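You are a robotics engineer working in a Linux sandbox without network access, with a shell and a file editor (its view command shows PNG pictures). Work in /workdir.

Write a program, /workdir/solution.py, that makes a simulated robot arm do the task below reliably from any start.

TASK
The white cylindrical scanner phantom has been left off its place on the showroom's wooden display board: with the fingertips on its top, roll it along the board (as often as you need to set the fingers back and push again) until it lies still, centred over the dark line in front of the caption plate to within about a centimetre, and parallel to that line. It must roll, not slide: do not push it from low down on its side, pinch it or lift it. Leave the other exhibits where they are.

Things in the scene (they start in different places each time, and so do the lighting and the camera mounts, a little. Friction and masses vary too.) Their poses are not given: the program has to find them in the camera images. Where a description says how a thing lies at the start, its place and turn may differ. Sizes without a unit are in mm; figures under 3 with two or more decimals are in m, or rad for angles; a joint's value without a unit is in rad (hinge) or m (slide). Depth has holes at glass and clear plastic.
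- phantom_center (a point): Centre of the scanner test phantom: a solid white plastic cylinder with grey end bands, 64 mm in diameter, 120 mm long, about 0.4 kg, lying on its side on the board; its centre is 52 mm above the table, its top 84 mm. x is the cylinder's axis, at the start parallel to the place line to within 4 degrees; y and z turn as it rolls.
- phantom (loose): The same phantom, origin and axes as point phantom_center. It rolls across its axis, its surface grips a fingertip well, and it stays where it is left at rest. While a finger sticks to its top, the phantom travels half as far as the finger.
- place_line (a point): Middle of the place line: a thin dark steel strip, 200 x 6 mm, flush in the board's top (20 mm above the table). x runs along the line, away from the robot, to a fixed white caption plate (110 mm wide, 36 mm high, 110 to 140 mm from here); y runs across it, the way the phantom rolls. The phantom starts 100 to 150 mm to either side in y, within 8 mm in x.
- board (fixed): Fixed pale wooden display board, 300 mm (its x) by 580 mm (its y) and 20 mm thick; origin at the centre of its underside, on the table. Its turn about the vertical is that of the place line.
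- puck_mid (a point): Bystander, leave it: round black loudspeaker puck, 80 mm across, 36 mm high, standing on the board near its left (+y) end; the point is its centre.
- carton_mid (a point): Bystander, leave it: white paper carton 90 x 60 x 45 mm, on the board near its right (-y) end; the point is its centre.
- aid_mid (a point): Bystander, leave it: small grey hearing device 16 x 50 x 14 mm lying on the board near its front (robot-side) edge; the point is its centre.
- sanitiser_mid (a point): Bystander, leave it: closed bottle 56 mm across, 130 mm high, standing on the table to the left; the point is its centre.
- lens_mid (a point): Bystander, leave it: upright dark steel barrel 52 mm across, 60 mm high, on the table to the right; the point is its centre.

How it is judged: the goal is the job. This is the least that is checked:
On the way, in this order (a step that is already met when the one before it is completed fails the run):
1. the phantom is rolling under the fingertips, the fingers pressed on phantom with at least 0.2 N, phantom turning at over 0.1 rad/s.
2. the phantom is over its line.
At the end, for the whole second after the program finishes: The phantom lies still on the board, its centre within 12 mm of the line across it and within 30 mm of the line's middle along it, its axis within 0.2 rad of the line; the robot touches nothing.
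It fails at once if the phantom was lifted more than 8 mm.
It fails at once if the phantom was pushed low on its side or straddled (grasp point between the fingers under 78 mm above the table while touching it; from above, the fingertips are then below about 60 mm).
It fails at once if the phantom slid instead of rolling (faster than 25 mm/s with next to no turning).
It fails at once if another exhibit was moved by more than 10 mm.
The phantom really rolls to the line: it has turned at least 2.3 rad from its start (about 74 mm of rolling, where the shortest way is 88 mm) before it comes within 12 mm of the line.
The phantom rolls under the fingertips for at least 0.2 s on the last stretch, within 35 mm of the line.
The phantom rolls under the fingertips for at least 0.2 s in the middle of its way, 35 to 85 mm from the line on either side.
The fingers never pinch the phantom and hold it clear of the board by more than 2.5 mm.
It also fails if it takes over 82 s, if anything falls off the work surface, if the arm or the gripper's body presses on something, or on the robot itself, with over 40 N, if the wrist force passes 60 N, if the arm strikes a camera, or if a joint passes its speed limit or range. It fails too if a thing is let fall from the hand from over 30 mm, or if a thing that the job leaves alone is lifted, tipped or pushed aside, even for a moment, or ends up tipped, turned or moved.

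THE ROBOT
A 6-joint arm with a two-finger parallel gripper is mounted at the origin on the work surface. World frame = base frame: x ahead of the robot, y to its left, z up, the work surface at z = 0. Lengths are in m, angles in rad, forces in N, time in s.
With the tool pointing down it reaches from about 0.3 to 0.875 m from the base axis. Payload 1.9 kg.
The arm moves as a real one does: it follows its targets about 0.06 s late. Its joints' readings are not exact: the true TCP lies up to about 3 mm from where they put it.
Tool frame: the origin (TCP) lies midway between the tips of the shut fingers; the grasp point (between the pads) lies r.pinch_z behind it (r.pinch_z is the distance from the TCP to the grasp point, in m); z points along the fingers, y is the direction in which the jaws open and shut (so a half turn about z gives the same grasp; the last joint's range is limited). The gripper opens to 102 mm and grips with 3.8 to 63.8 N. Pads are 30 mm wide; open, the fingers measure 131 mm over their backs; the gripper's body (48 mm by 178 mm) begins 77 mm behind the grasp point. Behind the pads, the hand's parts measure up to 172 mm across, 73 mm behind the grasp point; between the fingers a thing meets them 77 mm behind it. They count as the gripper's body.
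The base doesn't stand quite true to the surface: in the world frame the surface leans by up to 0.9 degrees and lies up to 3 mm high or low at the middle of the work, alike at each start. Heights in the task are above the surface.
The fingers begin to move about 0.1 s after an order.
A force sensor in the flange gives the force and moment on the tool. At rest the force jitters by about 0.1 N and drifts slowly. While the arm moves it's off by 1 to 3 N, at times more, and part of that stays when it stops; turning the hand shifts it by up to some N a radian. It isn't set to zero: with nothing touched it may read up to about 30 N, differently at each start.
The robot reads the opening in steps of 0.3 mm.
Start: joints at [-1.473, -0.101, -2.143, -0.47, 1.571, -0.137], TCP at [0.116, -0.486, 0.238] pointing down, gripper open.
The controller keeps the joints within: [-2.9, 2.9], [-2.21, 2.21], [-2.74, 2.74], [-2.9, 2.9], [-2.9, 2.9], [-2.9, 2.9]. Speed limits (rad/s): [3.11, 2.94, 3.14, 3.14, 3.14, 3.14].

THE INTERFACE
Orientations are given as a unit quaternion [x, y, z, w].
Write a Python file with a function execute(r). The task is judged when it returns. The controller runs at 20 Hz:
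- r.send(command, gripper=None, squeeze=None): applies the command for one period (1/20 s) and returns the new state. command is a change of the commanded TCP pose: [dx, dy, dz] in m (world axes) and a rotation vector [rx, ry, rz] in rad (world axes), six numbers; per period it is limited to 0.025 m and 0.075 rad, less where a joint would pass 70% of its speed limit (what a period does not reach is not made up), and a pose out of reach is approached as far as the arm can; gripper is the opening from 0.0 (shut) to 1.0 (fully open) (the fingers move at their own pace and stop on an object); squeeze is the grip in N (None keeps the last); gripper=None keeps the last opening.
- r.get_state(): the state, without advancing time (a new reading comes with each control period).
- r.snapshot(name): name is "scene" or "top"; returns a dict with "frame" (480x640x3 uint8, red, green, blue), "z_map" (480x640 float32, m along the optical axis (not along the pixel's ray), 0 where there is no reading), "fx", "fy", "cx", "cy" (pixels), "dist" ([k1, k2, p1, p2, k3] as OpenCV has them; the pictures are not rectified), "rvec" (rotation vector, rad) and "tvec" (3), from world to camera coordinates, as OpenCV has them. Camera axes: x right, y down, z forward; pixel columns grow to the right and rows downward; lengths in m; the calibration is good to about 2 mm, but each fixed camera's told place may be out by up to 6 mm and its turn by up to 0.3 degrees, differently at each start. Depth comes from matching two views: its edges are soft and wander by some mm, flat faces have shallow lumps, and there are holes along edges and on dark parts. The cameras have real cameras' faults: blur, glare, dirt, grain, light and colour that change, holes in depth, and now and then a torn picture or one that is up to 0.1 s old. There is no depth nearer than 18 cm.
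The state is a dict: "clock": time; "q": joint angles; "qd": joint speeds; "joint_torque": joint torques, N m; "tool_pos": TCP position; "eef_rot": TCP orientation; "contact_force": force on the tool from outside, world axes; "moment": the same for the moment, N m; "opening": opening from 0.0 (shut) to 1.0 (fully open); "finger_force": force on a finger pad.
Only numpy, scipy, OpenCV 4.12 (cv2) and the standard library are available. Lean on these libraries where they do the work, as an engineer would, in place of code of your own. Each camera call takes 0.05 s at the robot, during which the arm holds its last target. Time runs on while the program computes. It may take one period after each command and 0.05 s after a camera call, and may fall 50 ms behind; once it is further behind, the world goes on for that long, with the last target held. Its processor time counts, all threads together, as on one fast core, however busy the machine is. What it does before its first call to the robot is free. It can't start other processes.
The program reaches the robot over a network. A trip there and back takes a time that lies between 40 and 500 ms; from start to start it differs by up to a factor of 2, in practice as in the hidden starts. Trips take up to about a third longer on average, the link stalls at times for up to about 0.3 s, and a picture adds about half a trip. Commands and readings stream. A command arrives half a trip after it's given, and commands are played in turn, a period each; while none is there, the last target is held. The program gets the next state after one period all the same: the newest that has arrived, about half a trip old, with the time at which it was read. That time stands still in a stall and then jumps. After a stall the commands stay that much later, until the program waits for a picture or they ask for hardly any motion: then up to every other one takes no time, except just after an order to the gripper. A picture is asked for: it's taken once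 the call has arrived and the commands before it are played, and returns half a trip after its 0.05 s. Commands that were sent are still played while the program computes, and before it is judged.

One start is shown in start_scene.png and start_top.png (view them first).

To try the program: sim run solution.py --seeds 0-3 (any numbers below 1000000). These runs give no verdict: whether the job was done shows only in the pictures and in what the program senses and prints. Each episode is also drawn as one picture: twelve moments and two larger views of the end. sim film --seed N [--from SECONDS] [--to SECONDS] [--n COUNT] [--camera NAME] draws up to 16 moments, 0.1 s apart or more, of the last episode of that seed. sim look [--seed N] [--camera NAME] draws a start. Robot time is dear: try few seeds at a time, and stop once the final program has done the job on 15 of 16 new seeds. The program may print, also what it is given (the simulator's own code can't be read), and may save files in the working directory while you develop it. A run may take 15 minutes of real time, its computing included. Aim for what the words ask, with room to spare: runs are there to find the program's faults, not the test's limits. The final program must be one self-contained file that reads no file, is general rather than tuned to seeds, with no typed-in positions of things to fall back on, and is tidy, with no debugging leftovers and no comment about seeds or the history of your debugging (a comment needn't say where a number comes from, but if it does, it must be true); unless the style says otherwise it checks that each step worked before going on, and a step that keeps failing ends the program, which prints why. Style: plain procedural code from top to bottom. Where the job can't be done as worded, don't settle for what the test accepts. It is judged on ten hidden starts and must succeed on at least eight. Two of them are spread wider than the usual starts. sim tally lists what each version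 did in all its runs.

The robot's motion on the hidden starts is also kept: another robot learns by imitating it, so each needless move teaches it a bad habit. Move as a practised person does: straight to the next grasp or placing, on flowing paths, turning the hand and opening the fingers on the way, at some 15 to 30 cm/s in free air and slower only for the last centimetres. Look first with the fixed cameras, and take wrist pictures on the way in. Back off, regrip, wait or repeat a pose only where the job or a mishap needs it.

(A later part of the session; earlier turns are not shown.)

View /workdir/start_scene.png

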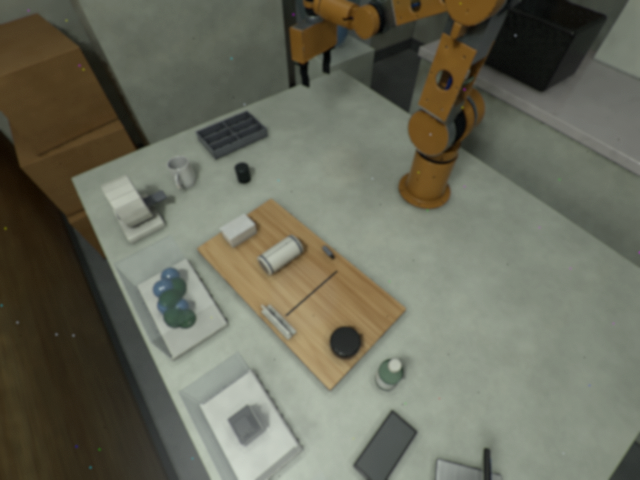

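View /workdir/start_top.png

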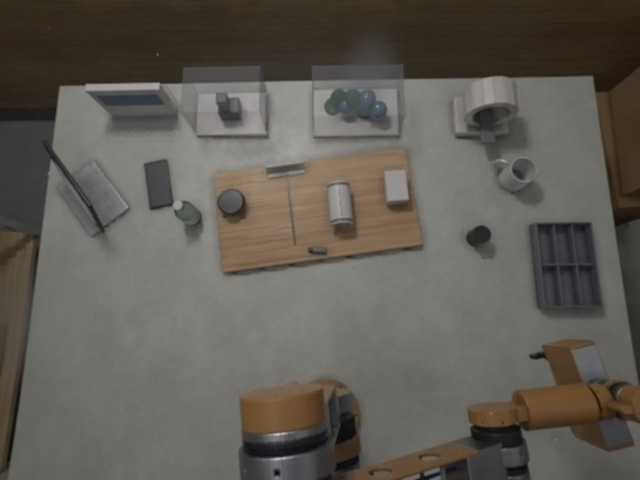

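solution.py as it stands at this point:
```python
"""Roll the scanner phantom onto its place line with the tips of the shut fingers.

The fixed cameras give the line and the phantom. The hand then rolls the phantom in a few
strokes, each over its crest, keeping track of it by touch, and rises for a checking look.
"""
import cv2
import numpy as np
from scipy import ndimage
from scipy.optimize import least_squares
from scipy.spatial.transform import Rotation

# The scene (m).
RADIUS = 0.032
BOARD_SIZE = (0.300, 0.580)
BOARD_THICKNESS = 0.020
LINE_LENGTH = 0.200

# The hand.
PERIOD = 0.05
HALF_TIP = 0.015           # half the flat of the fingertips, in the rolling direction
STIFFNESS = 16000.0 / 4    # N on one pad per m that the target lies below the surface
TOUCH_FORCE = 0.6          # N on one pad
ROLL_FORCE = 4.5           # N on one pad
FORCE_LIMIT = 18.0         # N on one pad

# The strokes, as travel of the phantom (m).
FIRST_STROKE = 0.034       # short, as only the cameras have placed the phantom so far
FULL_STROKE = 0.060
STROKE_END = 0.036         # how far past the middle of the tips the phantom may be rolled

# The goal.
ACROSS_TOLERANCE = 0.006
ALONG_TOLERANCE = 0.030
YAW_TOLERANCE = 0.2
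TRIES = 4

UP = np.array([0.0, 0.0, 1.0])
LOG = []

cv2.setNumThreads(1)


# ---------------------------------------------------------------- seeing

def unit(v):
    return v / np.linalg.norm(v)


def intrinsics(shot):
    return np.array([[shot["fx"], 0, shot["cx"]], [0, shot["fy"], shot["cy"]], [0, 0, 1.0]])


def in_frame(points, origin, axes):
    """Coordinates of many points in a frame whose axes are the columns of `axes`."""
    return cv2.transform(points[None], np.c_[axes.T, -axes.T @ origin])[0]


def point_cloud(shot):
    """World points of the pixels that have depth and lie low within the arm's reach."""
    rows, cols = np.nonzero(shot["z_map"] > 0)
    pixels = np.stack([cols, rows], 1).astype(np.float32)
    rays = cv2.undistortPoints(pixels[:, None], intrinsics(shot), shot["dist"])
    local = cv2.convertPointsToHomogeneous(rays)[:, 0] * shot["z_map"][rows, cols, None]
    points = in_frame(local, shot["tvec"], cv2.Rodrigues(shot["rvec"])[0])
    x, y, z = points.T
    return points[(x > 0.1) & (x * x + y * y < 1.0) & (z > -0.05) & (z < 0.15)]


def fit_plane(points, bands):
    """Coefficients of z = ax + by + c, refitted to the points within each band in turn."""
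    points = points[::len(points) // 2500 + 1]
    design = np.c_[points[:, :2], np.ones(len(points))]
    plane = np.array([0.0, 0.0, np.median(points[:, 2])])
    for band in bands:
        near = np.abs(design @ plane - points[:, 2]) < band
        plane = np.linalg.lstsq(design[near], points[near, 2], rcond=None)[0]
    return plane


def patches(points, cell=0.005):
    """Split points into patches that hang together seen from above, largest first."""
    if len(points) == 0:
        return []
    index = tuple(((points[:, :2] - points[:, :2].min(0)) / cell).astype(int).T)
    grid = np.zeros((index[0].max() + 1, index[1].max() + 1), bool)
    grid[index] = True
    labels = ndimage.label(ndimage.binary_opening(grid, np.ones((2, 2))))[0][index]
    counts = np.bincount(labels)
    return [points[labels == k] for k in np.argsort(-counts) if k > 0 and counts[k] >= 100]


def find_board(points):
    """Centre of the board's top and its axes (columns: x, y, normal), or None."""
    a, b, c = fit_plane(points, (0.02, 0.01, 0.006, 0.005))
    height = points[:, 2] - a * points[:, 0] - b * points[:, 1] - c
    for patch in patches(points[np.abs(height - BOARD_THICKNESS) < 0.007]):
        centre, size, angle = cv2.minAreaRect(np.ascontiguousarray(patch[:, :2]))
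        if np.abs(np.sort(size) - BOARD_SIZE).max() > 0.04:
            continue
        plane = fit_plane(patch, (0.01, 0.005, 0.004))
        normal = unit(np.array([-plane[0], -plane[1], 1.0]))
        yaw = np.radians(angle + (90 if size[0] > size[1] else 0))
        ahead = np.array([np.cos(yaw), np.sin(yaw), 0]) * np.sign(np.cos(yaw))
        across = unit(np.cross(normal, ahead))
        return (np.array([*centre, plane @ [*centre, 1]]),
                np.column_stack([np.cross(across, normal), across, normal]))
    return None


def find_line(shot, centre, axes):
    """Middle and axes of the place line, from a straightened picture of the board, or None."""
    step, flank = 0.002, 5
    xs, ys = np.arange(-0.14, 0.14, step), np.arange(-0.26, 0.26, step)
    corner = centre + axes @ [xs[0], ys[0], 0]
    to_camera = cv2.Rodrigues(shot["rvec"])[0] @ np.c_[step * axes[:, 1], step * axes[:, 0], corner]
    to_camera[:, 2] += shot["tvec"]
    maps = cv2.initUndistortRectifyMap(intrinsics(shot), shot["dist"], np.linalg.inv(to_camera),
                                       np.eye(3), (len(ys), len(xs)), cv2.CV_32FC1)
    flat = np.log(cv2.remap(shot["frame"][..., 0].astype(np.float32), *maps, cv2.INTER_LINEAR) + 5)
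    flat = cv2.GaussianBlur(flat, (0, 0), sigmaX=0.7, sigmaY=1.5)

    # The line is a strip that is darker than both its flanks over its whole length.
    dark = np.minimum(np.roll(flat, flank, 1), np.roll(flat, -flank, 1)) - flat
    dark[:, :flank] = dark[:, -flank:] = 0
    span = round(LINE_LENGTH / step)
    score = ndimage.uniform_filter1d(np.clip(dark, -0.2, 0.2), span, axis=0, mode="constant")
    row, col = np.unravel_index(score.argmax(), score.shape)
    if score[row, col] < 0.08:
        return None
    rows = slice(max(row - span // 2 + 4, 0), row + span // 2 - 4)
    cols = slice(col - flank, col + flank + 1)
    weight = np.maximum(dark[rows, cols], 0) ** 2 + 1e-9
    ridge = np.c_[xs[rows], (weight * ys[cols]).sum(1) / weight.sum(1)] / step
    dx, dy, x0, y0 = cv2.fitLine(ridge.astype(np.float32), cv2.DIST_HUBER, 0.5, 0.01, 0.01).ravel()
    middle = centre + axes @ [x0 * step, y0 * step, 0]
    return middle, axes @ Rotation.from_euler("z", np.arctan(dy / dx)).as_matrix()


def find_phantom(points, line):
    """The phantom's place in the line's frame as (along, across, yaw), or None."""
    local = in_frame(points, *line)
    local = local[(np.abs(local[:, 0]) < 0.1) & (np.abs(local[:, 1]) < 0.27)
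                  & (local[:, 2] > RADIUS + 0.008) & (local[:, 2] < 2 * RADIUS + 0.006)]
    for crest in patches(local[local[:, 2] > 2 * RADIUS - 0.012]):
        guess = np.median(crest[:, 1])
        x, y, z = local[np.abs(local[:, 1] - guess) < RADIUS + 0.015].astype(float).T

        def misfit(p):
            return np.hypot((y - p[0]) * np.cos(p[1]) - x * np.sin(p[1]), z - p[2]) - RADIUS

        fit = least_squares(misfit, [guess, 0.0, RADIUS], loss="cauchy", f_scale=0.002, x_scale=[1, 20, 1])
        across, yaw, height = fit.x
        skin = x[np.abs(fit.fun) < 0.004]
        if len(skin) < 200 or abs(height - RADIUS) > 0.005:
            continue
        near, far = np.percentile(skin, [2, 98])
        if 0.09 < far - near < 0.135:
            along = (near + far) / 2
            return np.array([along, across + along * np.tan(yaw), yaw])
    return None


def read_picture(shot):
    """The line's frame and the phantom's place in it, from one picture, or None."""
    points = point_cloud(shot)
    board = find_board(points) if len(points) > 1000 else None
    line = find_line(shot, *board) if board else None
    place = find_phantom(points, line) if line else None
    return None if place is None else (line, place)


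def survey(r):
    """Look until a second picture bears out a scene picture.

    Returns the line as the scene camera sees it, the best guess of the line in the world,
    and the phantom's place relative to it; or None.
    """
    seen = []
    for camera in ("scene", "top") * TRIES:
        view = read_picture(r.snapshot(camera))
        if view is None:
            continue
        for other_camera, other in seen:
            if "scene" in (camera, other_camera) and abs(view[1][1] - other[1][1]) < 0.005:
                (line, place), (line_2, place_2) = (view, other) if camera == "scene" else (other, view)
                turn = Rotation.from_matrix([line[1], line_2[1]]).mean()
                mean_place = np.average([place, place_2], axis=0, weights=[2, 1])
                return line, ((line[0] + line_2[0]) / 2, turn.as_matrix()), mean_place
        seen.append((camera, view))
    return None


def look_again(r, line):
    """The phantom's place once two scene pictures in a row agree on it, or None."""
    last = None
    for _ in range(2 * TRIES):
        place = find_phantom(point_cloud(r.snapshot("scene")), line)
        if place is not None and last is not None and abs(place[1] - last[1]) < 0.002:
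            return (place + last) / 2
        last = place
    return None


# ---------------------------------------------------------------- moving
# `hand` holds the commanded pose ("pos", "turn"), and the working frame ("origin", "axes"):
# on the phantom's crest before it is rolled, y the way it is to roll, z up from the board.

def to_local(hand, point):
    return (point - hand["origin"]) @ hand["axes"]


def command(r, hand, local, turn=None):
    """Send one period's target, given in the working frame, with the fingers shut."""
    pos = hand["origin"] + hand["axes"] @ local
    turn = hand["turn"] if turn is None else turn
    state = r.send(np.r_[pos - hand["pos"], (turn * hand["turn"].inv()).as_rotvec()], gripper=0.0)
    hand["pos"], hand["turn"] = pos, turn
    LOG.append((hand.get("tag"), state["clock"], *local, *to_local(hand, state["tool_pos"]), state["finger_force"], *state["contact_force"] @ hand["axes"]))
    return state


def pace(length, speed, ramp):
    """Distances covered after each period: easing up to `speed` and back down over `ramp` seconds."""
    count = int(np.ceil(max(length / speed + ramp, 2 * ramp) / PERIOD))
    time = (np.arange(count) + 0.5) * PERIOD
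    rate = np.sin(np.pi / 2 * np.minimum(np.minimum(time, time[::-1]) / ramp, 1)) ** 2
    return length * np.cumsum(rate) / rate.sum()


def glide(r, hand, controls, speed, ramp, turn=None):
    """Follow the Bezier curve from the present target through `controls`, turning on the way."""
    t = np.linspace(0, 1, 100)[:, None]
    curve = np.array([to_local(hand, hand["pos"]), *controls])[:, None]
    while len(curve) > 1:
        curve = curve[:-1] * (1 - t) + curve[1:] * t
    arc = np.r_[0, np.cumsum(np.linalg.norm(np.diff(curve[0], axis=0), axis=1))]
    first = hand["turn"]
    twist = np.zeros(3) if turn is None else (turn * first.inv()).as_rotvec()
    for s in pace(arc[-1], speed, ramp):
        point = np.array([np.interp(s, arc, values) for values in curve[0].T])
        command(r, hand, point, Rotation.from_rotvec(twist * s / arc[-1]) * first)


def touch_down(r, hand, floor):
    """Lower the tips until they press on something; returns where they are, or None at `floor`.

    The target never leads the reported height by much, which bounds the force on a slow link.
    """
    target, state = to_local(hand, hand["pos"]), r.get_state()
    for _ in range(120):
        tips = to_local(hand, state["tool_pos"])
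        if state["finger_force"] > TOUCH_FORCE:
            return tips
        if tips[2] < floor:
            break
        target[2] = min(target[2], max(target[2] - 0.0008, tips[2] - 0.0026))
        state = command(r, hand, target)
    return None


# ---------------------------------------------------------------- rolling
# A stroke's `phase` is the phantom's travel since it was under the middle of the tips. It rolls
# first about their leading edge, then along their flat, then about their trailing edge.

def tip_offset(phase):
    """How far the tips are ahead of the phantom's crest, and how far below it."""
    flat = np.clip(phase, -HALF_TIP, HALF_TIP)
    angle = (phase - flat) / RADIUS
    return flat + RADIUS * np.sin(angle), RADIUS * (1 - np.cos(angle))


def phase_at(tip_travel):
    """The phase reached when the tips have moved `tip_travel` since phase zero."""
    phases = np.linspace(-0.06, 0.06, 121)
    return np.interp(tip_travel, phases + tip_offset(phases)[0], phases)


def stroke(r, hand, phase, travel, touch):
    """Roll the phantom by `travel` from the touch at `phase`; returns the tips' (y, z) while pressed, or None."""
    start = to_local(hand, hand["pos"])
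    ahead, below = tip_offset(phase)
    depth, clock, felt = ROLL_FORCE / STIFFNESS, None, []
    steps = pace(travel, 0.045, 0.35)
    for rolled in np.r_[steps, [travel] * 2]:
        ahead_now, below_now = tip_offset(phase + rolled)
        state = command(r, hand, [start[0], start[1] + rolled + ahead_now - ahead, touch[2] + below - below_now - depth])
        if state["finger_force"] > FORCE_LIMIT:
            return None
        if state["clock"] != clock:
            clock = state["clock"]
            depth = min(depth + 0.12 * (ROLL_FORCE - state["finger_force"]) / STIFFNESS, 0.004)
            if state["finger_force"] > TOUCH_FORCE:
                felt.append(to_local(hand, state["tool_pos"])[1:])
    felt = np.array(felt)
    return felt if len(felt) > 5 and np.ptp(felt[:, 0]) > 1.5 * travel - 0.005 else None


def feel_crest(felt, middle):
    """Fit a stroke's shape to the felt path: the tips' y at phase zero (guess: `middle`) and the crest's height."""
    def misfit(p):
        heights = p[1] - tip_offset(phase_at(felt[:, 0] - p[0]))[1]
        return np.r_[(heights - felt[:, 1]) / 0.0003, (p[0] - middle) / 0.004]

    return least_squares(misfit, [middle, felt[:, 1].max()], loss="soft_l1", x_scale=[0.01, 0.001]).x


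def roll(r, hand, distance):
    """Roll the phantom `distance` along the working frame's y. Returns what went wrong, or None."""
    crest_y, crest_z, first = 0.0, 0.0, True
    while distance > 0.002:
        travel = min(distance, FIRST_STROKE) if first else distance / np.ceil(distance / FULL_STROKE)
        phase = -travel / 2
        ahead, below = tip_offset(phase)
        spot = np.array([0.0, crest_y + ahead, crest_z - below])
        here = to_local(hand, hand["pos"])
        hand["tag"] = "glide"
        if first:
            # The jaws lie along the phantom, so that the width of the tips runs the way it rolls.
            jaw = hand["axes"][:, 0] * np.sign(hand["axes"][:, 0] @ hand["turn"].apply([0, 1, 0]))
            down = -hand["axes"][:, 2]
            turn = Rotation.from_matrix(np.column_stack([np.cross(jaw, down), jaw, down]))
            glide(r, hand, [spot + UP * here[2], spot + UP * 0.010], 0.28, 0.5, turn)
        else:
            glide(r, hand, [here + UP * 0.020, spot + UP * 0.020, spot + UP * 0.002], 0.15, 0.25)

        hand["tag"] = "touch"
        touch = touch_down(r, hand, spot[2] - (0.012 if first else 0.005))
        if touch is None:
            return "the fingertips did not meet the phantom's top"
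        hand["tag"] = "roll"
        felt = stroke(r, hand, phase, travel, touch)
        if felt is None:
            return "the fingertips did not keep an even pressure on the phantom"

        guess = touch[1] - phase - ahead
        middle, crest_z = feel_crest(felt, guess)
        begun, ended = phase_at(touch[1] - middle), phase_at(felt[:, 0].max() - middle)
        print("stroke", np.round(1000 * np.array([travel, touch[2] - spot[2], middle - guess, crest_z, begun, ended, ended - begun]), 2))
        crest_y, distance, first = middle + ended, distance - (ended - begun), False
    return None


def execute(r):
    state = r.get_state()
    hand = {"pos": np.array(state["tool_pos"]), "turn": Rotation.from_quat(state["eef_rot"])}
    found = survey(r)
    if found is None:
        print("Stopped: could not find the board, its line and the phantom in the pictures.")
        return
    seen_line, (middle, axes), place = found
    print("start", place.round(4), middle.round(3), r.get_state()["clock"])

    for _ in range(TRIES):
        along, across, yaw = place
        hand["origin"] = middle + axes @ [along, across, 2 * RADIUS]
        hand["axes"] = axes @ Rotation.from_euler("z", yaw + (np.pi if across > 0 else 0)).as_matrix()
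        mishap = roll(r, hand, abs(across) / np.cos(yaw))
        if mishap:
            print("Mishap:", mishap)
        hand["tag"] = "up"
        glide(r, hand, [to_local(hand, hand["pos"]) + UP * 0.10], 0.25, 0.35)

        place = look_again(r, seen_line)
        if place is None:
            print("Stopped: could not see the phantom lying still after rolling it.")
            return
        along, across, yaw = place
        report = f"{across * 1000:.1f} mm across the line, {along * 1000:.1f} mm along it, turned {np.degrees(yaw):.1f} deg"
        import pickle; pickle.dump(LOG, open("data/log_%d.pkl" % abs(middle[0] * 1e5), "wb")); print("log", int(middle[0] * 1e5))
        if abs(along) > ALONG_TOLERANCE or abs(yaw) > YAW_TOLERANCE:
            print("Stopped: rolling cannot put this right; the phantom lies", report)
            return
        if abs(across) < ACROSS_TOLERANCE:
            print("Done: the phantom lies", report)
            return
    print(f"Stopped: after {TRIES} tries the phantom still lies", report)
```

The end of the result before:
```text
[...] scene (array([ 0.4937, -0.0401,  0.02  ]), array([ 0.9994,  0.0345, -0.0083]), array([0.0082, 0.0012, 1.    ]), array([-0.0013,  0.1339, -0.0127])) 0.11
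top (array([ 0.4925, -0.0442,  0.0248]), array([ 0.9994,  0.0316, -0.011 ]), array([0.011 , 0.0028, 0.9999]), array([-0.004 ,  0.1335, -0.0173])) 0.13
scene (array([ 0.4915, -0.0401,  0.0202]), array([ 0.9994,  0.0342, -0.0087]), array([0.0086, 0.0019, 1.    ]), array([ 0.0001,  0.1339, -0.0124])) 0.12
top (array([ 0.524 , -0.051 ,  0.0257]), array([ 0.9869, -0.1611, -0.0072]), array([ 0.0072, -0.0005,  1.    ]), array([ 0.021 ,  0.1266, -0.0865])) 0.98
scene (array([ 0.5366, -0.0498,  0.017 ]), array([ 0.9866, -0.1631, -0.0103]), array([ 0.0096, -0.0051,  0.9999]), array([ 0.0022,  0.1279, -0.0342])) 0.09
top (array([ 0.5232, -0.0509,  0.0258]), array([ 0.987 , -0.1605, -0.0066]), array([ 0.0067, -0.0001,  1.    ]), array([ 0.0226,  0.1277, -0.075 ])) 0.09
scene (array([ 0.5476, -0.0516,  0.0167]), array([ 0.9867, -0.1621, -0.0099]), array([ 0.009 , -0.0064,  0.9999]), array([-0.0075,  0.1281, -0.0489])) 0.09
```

```bash
cd /workdir; sed -i 's|middle = centre + axes @ \[x0 \* step, y0 \* step, 0\]|middle = centre + axes @ [xs[row], y0 * step + (xs[row] - x0 * step) * dy / dx, 0]|' solution.py; sim run solution.py --seeds 0-2
cat > pl.py <<'E'
import pickle,sys,numpy as np,cv2
ims=[]
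for k in sys.argv[1:]:
    L=pickle.load(open(f'data/log_{k}.pkl','rb')); tag=[l[0] for l in L]; a=np.array([l[1:] for l in L],float)
    im=np.full((420,1600,3),255,'u1')
    X=lambda y:(100+y*6500).astype(int)
    for z in range(-8,16,2): cv2.line(im,(0,220-z*14),(700,220-z*14),(230,230,230))
    X=lambda y:(120+y*3000).astype(int)
    cv2.polylines(im,[np.c_[X(a[:,2]),(220-a[:,3]*14000).astype(int)]],False,(200,0,0))
    cv2.polylines(im,[np.c_[X(a[:,5]),(220-a[:,6]*14000).astype(int)]],False,(0,0,220))
    i0=tag.index('touch'); T=(720+(a[:,0]-a[i0,0])*90).astype(int)[i0:]; b=a[i0:]
    for f in range(-10,30,5): cv2.line(im,(720,300-f*10),(1600,300-f*10),(200,200,200) if f else (0,0,0))
    for c,col in((8,(0,0,220)),(9,(0,160,0)),(10,(200,0,0))):
        cv2.polylines(im,[np.c_[T,(300-(b[:,c]-b[3,c])*10).astype(int)]],False,col)
    cv2.polylines(im,[np.c_[T,(300-b[:,7]*10).astype(int)]],False,(0,0,0))
    ims.append(im)
cv2.imwrite('v.png',np.vstack(ims))
E
python3 pl.py $(ls data | grep log_ | tr -dc '0-9\n')
```

View /workdir/v.png

```text
seed 0: ran (13.51 s, 0.07 s of it while the program computed)
  peaks (forces smoothed over 0.04 s; joint_speed as a share of its limit): {'wrist_N': 14.66, 'joint_speed': 0.28}
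  printed:
    start [-0.0025  0.1249 -0.0385] [0.558 0.019 0.023] 0.3667
    stroke [ 34.    -1.39   1.79  -1.32 -17.9   16.17  34.07]
    stroke [ 45.47  -0.91  -1.53  -1.4  -21.96  24.48  46.45]
    stroke [ 44.5   -0.76   5.82  -1.37 -25.21  20.6   45.81]
    log 55758
    Done: the phantom lies -1.1 mm across the line, -4.1 mm along it, turned -4.8 deg
seed 1: ran (12.93 s, 0.38 s of it while the program computed)
  peaks (forces smoothed over 0.04 s; joint_speed as a share of its limit): {'wrist_N': 21.72, 'joint_speed': 0.33}
  printed:
    start [-0.0008  0.1351  0.0058] [ 0.464 -0.016  0.016] 0.625
    stroke [ 34.     5.44  15.54   6.33 -24.85   9.74  34.59]
    stroke [ 50.25  -0.4   -3.96   6.27 -23.1   28.45  51.56]
    stroke [ 4.894e+01  3.000e-02 -2.610e+00  6.420e+00 -2.314e+01  2.707e+01
      5.021e+01]
    log 46433
    Done: the phantom lies 4.1 mm across the line, 1.6 mm along it, turned -0.3 deg
seed 2: ran (14.52 s, 0.23 s of it while the program computed)
  peaks (forces smoothed over 0.04 s; joint_speed as a share of its limit): {'wrist_N': 15.38, 'joint_speed': 0.28}
  printed:
    start [ 0.0018  0.1281 -0.0434] [ 0.541 -0.052  0.021] 0.4333
    stroke [ 34.    -0.08  15.64   0.83 -24.9    9.39  34.28]
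    stroke [ 46.97  -0.31   0.84   0.73 -23.91  24.29  48.2 ]
    stroke [ 45.73   0.15   3.36   1.01 -24.58  17.85  42.43]
    stroke [ 3.3  -0.03  0.    1.09 -1.65  2.63  4.28]
    log 54103
    Done: the phantom lies -3.7 mm across the line, 4.2 mm along it, turned -2.5 deg
seed 0 drawn, picture: /workdir/pics/film_8_0.png
seed 1 drawn, picture: /workdir/pics/film_8_1.png
seed 2 drawn, picture: /workdir/pics/film_8_2.png
3 run
```

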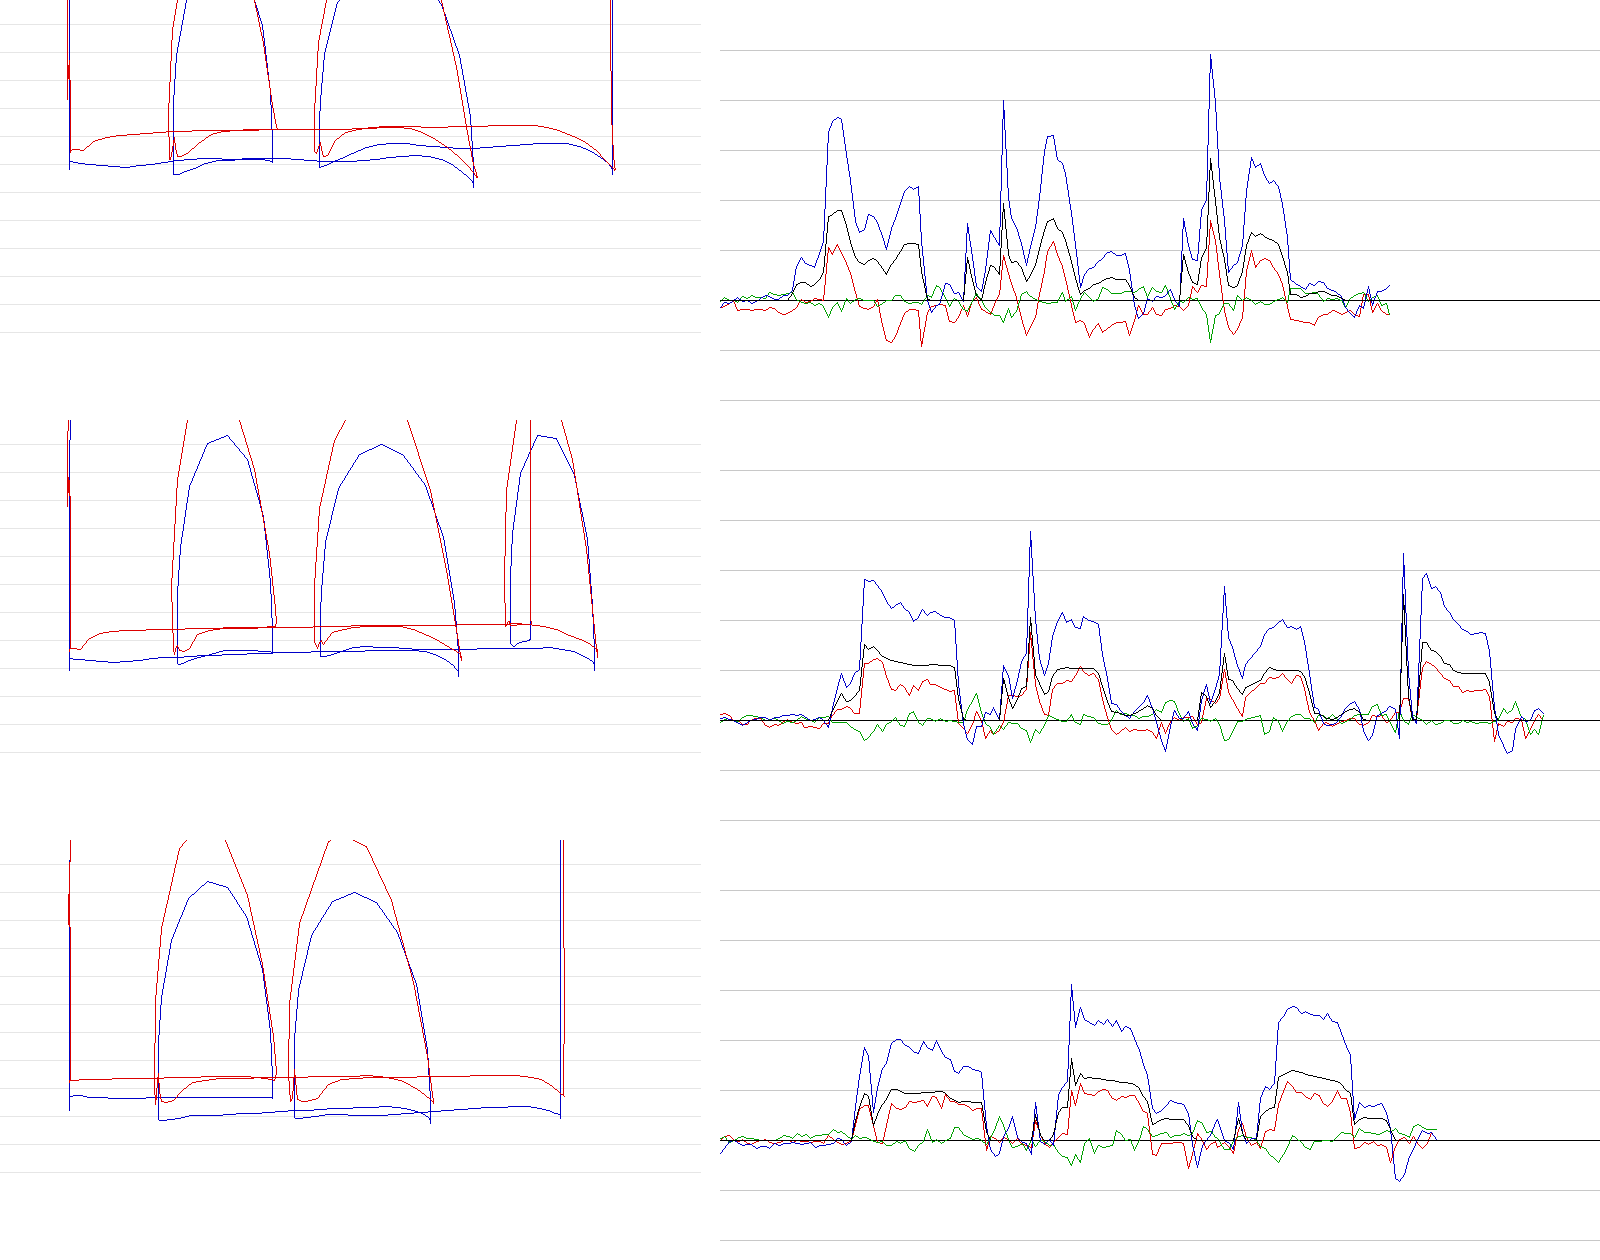

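```bash
cd /workdir; cat > pr.py <<'E'
import pickle,sys,numpy as np
L=pickle.load(open(f'data/log_{sys.argv[1]}.pkl','rb')); tag=[l[0] for l in L]; i0=tag.index('touch')
for l in L[i0-3:]: print(l[0][:2],'%.2f'%l[1],' '.join('%.2f'%(v*1000) for v in l[3:5]),'|',' '.join('%.2f'%(v*1000) for v in l[5:8]),'| %.1f |'%l[8],' '.join('%.1f'%(v-w) for v,w in zip(l[9:],L[i0+2][9:])))
E
python3 pr.py 46433
```

View /workdir/pics/film_8_0.png

```text
gl 3.73 -16.98 10.77 | 2.67 -17.36 18.17 | 0.0 | -2.1 -0.6 -1.1
gl 3.77 -17.00 10.02 | 2.54 -17.60 13.35 | 0.0 | -1.2 -0.6 -0.9
gl 3.83 -17.00 9.94 | 2.56 -17.56 9.39 | 0.0 | -0.9 0.2 -0.9
to 3.88 -17.00 9.14 | 2.16 -17.50 8.60 | 0.0 | -0.5 -0.1 -0.3
to 3.92 -17.00 8.34 | 1.33 -17.37 9.46 | 0.0 | -0.3 0.3 0.1
to 3.98 -17.00 7.54 | 0.39 -17.15 10.67 | 0.0 | 0.0 0.0 0.0
to 4.03 -17.00 7.54 | -0.46 -16.96 11.37 | 0.0 | 0.3 0.0 0.4
to 4.07 -17.00 7.54 | -0.93 -16.83 11.37 | 0.0 | -0.7 -0.2 0.6
to 4.12 -17.00 7.54 | -0.91 -16.70 10.48 | 0.0 | -0.6 0.4 0.3
to 4.17 -17.00 7.54 | -0.51 -16.62 9.61 | 0.0 | -0.7 0.2 0.3
to 4.22 -17.00 7.01 | -0.26 -16.57 9.15 | 0.0 | -0.8 0.5 0.0
to 4.28 -17.00 6.55 | -0.18 -16.55 8.97 | 0.0 | -0.6 0.3 0.2
to 4.33 -17.00 6.37 | -0.35 -16.53 8.94 | 0.0 | -0.6 0.3 0.6
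to 4.38 -17.00 6.34 | -0.45 -16.51 8.57 | 0.0 | -0.7 0.2 0.8
to 4.42 -17.00 5.97 | -0.24 -16.51 7.84 | 0.0 | -0.4 0.8 0.7
to 4.47 -17.00 5.24 | 0.05 -16.52 7.19 | 0.0 | -0.5 0.5 0.4
to 4.53 -17.00 4.59 | 0.10 -16.51 6.92 | 0.0 | -1.0 0.5 0.4
to 4.58 -17.00 4.32 | -0.11 -16.51 6.73 | 0.0 | -1.1 0.6 0.9
to 4.62 -17.00 4.13 | -0.21 -16.49 6.19 | 0.0 | -1.0 0.7 0.9
to 4.67 -17.00 3.59 | -0.03 -16.51 5.38 | 0.6 | -0.7 0.8 1.3
ro 4.72 -16.95 4.25 | -0.11 -16.49 5.01 | 1.5 | -0.5 0.1 3.7
ro 4.78 -16.48 4.18 | -0.29 -16.49 4.88 | 1.8 | 0.4 -0.2 4.6
ro 4.83 -15.28 4.12 | -0.30 -16.49 4.79 | 1.7 | 0.1 -0.3 4.1
ro 4.88 -13.16 4.06 | -0.37 -16.38 4.96 | 1.4 | 0.1 -0.2 3.8
ro 4.92 -10.11 3.97 | -0.35 -15.80 5.02 | 1.6 | 0.5 -0.5 3.6
ro 4.97 -6.32 3.88 | -0.32 -14.45 5.00 | 2.1 | 0.4 -0.3 5.0
ro 5.03 -2.12 3.81 | -0.32 -12.09 4.97 | 2.8 | 0.2 -0.6 6.2
ro 5.08 2.13 3.75 | -1.01 -8.74 5.60 | 8.3 | 5.6 -1.8 17.1
ro 5.12 6.38 3.87 | -1.34 -4.65 5.92 | 8.6 | 4.9 -0.8 18.2
ro 5.17 10.63 3.99 | -1.48 -0.15 6.06 | 9.0 | 5.9 -0.2 18.7
ro 5.22 14.88 4.13 | -1.53 4.45 6.13 | 8.9 | 5.1 -1.1 18.4
ro 5.28 19.13 4.26 | -1.49 8.88 6.18 | 7.4 | 3.9 0.2 14.9
ro 5.33 23.38 4.35 | -1.45 13.21 6.23 | 5.7 | 3.0 -0.3 12.4
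ro 5.38 27.63 4.38 | -1.42 17.49 6.30 | 4.3 | 1.1 0.0 8.2
ro 5.42 31.88 4.38 | -1.38 21.73 6.34 | 3.7 | -0.3 0.2 7.2
ro 5.47 36.13 4.35 | -1.36 25.97 6.36 | 3.5 | -0.5 -0.1 7.4
ro 5.53 40.32 4.32 | -1.35 30.21 6.38 | 4.0 | -0.6 -0.0 9.0
ro 5.58 44.11 4.31 | -1.35 34.45 6.40 | 4.1 | -0.3 -0.1 8.8
ro 5.62 47.16 4.30 | -1.31 38.67 6.42 | 3.8 | 0.4 -0.6 8.1
ro 5.67 49.28 4.26 | -1.26 42.75 6.45 | 3.2 | -2.3 -0.3 6.7
ro 5.72 50.48 4.19 | -1.19 46.38 6.49 | 2.6 | -3.7 -0.0 5.5
ro 5.78 50.95 4.12 | -1.10 49.28 6.48 | 3.6 | -3.9 0.0 7.5
ro 5.83 51.00 4.09 | -1.09 51.23 6.48 | 4.1 | -3.3 0.5 8.5
ro 5.88 51.00 4.07 | -1.11 52.25 6.45 | 4.9 | -2.1 0.4 10.1
ro 5.92 51.00 4.09 | -1.13 52.52 6.43 | 5.5 | -1.0 -0.1 11.2
gl 5.97 51.00 4.26 | -1.14 52.51 6.43 | 5.6 | -0.6 -0.3 11.7
gl 6.03 50.92 5.70 | -1.14 52.51 6.43 | 5.6 | -0.6 -0.2 11.4
gl 6.08 50.21 9.12 | -1.14 52.51 6.43 | 5.6 | -0.7 -0.2 11.7
gl 6.12 47.44 13.89 | -1.04 52.48 6.51 | 2.8 | -4.3 -0.4 6.2
gl 6.17 41.95 17.87 | 0.50 52.13 6.66 | 0.1 | -0.9 0.4 0.4
gl 6.22 35.20 19.61 | 2.51 50.85 8.20 | 0.0 | -0.4 0.2 -0.9
gl 6.28 28.25 19.07 | 2.67 47.72 12.64 | 0.0 | -0.2 1.5 -0.2
gl 6.32 22.16 16.10 | 1.52 43.46 17.28 | 0.0 | -0.1 1.2 -0.1
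gl 6.38 18.81 11.73 | -0.60 35.37 22.04 | 0.0 | -0.2 0.3 2.0
gl 6.42 17.91 8.35 | -1.40 27.70 22.15 | 0.0 | -1.8 -0.6 1.9
gl 6.47 17.82 6.91 | -2.03 21.26 19.29 | 0.0 | -1.9 0.2 1.1
gl 6.53 17.82 6.74 | -1.19 17.40 13.62 | 0.0 | -1.5 -0.1 1.2
to 6.58 17.82 6.74 | 0.75 16.20 7.61 | 0.0 | -0.3 -0.9 0.3
to 6.62 17.82 5.94 | 1.86 16.35 4.34 | 4.2 | -1.3 -1.1 8.1
ro 6.67 17.87 3.22 | 1.51 16.98 4.33 | 2.0 | 0.2 -0.0 4.6
ro 6.72 18.33 3.22 | 1.12 17.55 5.06 | 0.4 | 0.6 0.6 1.7
ro 6.78 19.54 3.28 | -0.18 18.08 5.90 | 0.0 | -0.6 0.0 1.3
ro 6.83 21.69 3.44 | -0.62 18.49 5.18 | 1.7 | -0.9 -0.7 3.3
ro 6.88 24.78 3.71 | -0.61 19.18 4.52 | 3.5 | -1.1 -1.2 7.3
ro 6.92 28.64 4.02 | -0.66 20.57 4.51 | 3.2 | -0.1 -1.5 6.7
ro 6.97 32.94 4.22 | -0.81 22.92 4.81 | 2.6 | 0.9 -1.5 5.8
ro 7.03 37.31 4.26 | -1.21 26.25 5.50 | 9.6 | 4.8 -2.2 20.3
ro 7.08 41.68 4.42 | -1.41 30.38 6.14 | 4.6 | 3.0 -0.8 10.6
ro 7.12 46.05 4.42 | -1.34 34.13 6.31 | 3.7 | 1.9 -1.7 8.5
ro 7.17 50.42 4.39 | -1.28 38.76 6.37 | 3.8 | 0.6 -1.1 7.6
ro 7.22 54.79 4.37 | -1.21 44.06 6.42 | 3.2 | -1.6 0.6 6.0
ro 7.28 59.16 4.33 | -1.14 48.49 6.48 | 1.9 | -3.2 0.9 3.8
ro 7.32 63.53 4.26 | -1.06 52.14 6.49 | 2.3 | -2.6 0.5 5.2
ro 7.38 67.90 4.19 | -1.06 57.24 6.49 | 3.4 | -1.4 0.1 7.6
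ro 7.42 72.27 4.16 | -1.08 61.71 6.48 | 5.1 | 0.9 -0.1 10.7
ro 7.47 76.64 4.18 | -1.08 66.17 6.46 | 7.0 | 3.2 -0.2 15.3
ro 7.52 81.01 4.25 | -1.07 69.88 6.46 | 7.9 | 5.2 -0.3 16.7
ro 7.58 85.38 4.35 | -1.06 75.03 6.49 | 8.1 | 6.2 -0.2 16.8
ro 7.62 89.75 4.46 | -1.05 79.39 6.53 | 7.2 | 4.9 -0.3 14.4
ro 7.67 94.12 4.54 | -1.00 83.74 6.55 | 6.8 | 3.7 0.8 14.0
ro 7.72 98.49 4.61 | -0.97 87.35 6.59 | 6.0 | 2.5 -0.1 13.0
ro 7.78 102.85 4.55 | -0.88 92.39 6.59 | 3.9 | -0.2 0.4 9.0
ro 7.83 107.15 4.30 | -0.76 96.70 6.50 | 2.1 | -1.9 -1.0 5.9
ro 7.88 111.02 3.89 | -0.54 100.99 6.27 | 0.6 | -1.7 0.2 1.7
ro 7.92 114.11 3.41 | -0.12 105.17 5.73 | 1.0 | -2.0 0.8 2.9
ro 7.97 116.25 3.01 | 0.06 109.28 5.19 | 1.2 | -3.4 0.3 3.5
ro 8.03 117.46 2.73 | 0.27 113.03 4.50 | 1.5 | -2.7 -0.2 3.7
ro 8.07 117.93 2.57 | 0.29 115.99 3.91 | 1.7 | -2.0 0.2 4.3
ro 8.12 117.98 2.47 | 0.29 117.94 3.42 | 2.0 | -3.0 1.3 4.5
ro 8.18 117.98 2.40 | 0.27 118.85 3.12 | 2.2 | -2.6 1.1 5.2
ro 8.22 117.98 2.33 | 0.22 118.99 3.02 | 2.2 | -2.2 0.7 5.2
gl 8.28 117.98 2.50 | 0.16 119.01 3.06 | 2.1 | -1.9 0.7 4.8
gl 8.32 117.86 3.98 | 0.12 119.00 3.10 | 2.0 | -1.9 0.7 4.8
gl 8.38 116.76 7.39 | 0.09 118.92 3.11 | 2.1 | -1.8 0.9 5.0
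gl 8.43 113.17 11.77 | 0.20 118.72 3.32 | 1.4 | -3.2 0.9 3.3
gl 8.47 107.19 15.40 | 1.22 117.94 3.95 | 0.2 | -1.8 0.8 -0.2
gl 8.53 100.37 17.64 | 2.44 115.86 6.21 | 0.0 | -0.3 1.1 -1.4
gl 8.57 93.28 18.77 | 2.22 112.07 10.90 | 0.0 | -1.2 1.4 -0.9
gl 8.62 86.09 18.90 | 0.76 106.42 16.39 | 0.0 | -1.1 0.3 0.5
gl 8.68 78.98 17.93 | -0.90 99.42 20.73 | 0.0 | -0.4 1.3 0.2
gl 8.72 72.42 15.51 | -1.67 91.60 22.59 | 0.0 | -1.1 0.9 0.7
gl 8.78 68.14 11.81 | -1.36 83.67 21.98 | 0.0 | -1.2 0.7 0.6
gl 8.82 66.75 8.52 | -0.92 76.19 20.03 | 0.0 | -0.7 1.5 0.8
gl 8.88 66.60 7.05 | -0.94 70.00 17.07 | 0.0 | -0.6 0.2 1.5
gl 8.93 66.60 6.87 | -0.51 66.07 12.64 | 0.0 | -0.2 -0.9 0.4
to 8.97 66.60 6.87 | 0.73 64.72 7.75 | 0.0 | -0.3 -0.1 -0.3
to 9.03 66.60 6.07 | 1.47 64.91 4.90 | 4.5 | -0.7 -0.2 8.5
ro 9.07 66.65 3.78 | 1.24 65.66 4.75 | 2.7 | -0.3 0.2 5.8
ro 9.12 67.13 3.80 | 1.00 66.29 5.16 | 1.7 | 1.6 0.1 4.4
ro 9.18 68.36 3.89 | 0.19 66.82 5.51 | 1.6 | 1.1 0.2 4.4
ro 9.22 70.55 4.08 | -0.32 67.28 5.01 | 4.3 | 1.8 -0.7 9.3
ro 9.28 73.71 4.40 | -0.31 67.96 4.54 | 5.1 | 1.7 -1.4 10.4
ro 9.32 77.65 4.72 | -0.26 69.32 4.58 | 14.2 | 8.3 -4.2 24.9
ro 9.38 82.03 5.20 | -1.13 71.85 5.69 | 9.9 | 6.3 -1.5 20.2
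ro 9.43 86.48 5.41 | -1.33 75.26 6.28 | 6.2 | 2.9 -1.3 12.6
ro 9.47 90.93 5.46 | -1.16 79.38 6.50 | 4.1 | -0.7 -0.3 8.3
ro 9.53 95.38 5.45 | -0.95 83.91 6.64 | 1.4 | -2.5 -0.3 3.1
ro 9.57 99.83 5.35 | -0.61 88.50 6.67 | 1.2 | -3.2 -1.1 3.9
ro 9.62 104.28 5.26 | -0.45 93.09 6.70 | 1.4 | -2.6 0.5 4.1
ro 9.68 108.73 5.16 | -0.40 97.70 6.66 | 2.9 | -1.4 -0.0 5.8
ro 9.72 113.18 5.11 | -0.38 102.45 6.63 | 5.4 | 3.1 0.3 11.2
ro 9.78 117.63 5.14 | -0.40 107.10 6.62 | 6.8 | 5.3 0.0 14.6
ro 9.82 122.08 5.21 | -0.49 111.58 6.65 | 6.3 | 3.5 -0.4 13.6
ro 9.88 126.52 5.26 | -0.55 116.05 6.68 | 6.6 | 4.3 -0.2 14.0
ro 9.93 130.97 5.33 | -0.54 120.48 6.70 | 6.4 | 4.5 -0.4 12.9
ro 9.97 135.42 5.38 | -0.50 124.93 6.73 | 6.1 | 4.3 -0.4 12.1
ro 10.03 139.87 5.43 | -0.44 129.35 6.75 | 5.9 | 3.6 -0.1 12.4
ro 10.07 144.32 5.47 | -0.38 133.77 6.77 | 5.5 | 2.8 0.1 11.8
ro 10.12 148.77 5.46 | -0.28 138.18 6.72 | 4.4 | 1.9 0.2 10.0
ro 10.18 153.15 5.27 | -0.14 142.55 6.59 | 2.8 | -0.3 -0.2 6.7
ro 10.22 157.10 4.91 | 0.01 146.15 6.40 | 0.6 | -1.6 1.2 2.4
ro 10.28 160.25 4.47 | 0.35 151.12 5.94 | 0.5 | -1.8 1.2 2.0
ro 10.32 162.44 4.07 | 0.46 155.29 5.55 | 0.3 | -1.9 1.1 1.7
ro 10.38 163.68 3.77 | 0.63 158.98 4.96 | 0.3 | -2.0 0.7 1.4
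ro 10.43 164.15 3.58 | 0.82 161.87 4.28 | 0.7 | -1.9 0.7 2.1
ro 10.47 164.21 3.45 | 0.81 163.84 3.85 | 0.7 | -2.2 0.8 1.8
ro 10.53 164.21 3.34 | 0.75 164.79 3.60 | 0.8 | -1.4 0.6 2.2
ro 10.57 164.21 3.23 | 0.67 164.96 3.52 | 0.9 | -1.1 -0.1 2.1
up 10.62 164.21 3.39 | 0.57 165.00 3.61 | 0.6 | -1.1 0.2 1.6
up 10.68 164.21 4.75 | 0.47 165.04 3.70 | 0.4 | -0.8 0.1 1.3
up 10.72 164.21 8.29 | 0.42 164.97 3.73 | 0.4 | -0.8 0.1 1.1
up 10.78 164.21 14.54 | 0.45 164.86 3.96 | 0.1 | -1.2 -0.0 0.7
up 10.82 164.21 23.50 | 1.28 164.40 4.69 | 0.0 | -0.9 -0.7 -0.3
up 10.88 164.21 34.64 | 2.25 163.90 7.57 | 0.0 | -0.7 0.2 -1.0
up 10.93 164.21 46.98 | 2.77 163.65 13.75 | 0.0 | -1.1 0.5 -1.4
up 10.97 164.21 59.48 | 2.73 163.63 23.36 | 0.0 | -1.4 0.7 -0.1
up 11.03 164.21 71.82 | 2.19 163.86 35.82 | 0.0 | 0.8 0.8 -0.4
up 11.07 164.21 82.96 | 1.31 164.22 49.97 | 0.0 | 0.8 -0.1 1.8
up 11.12 164.21 91.92 | 0.46 164.57 64.32 | 0.0 | -1.0 0.3 -0.2
up 11.18 164.21 98.17 | -0.22 164.86 77.84 | 0.0 | 0.0 0.5 1.2
up 11.22 164.21 101.71 | -0.82 165.10 89.64 | 0.0 | -0.7 -0.5 1.2
up 11.28 164.21 103.07 | -1.32 165.31 98.84 | 0.0 | -1.1 -0.3 1.5
up 11.32 164.21 103.23 | -1.59 165.42 104.03 | 0.0 | -1.2 -1.4 1.9
```

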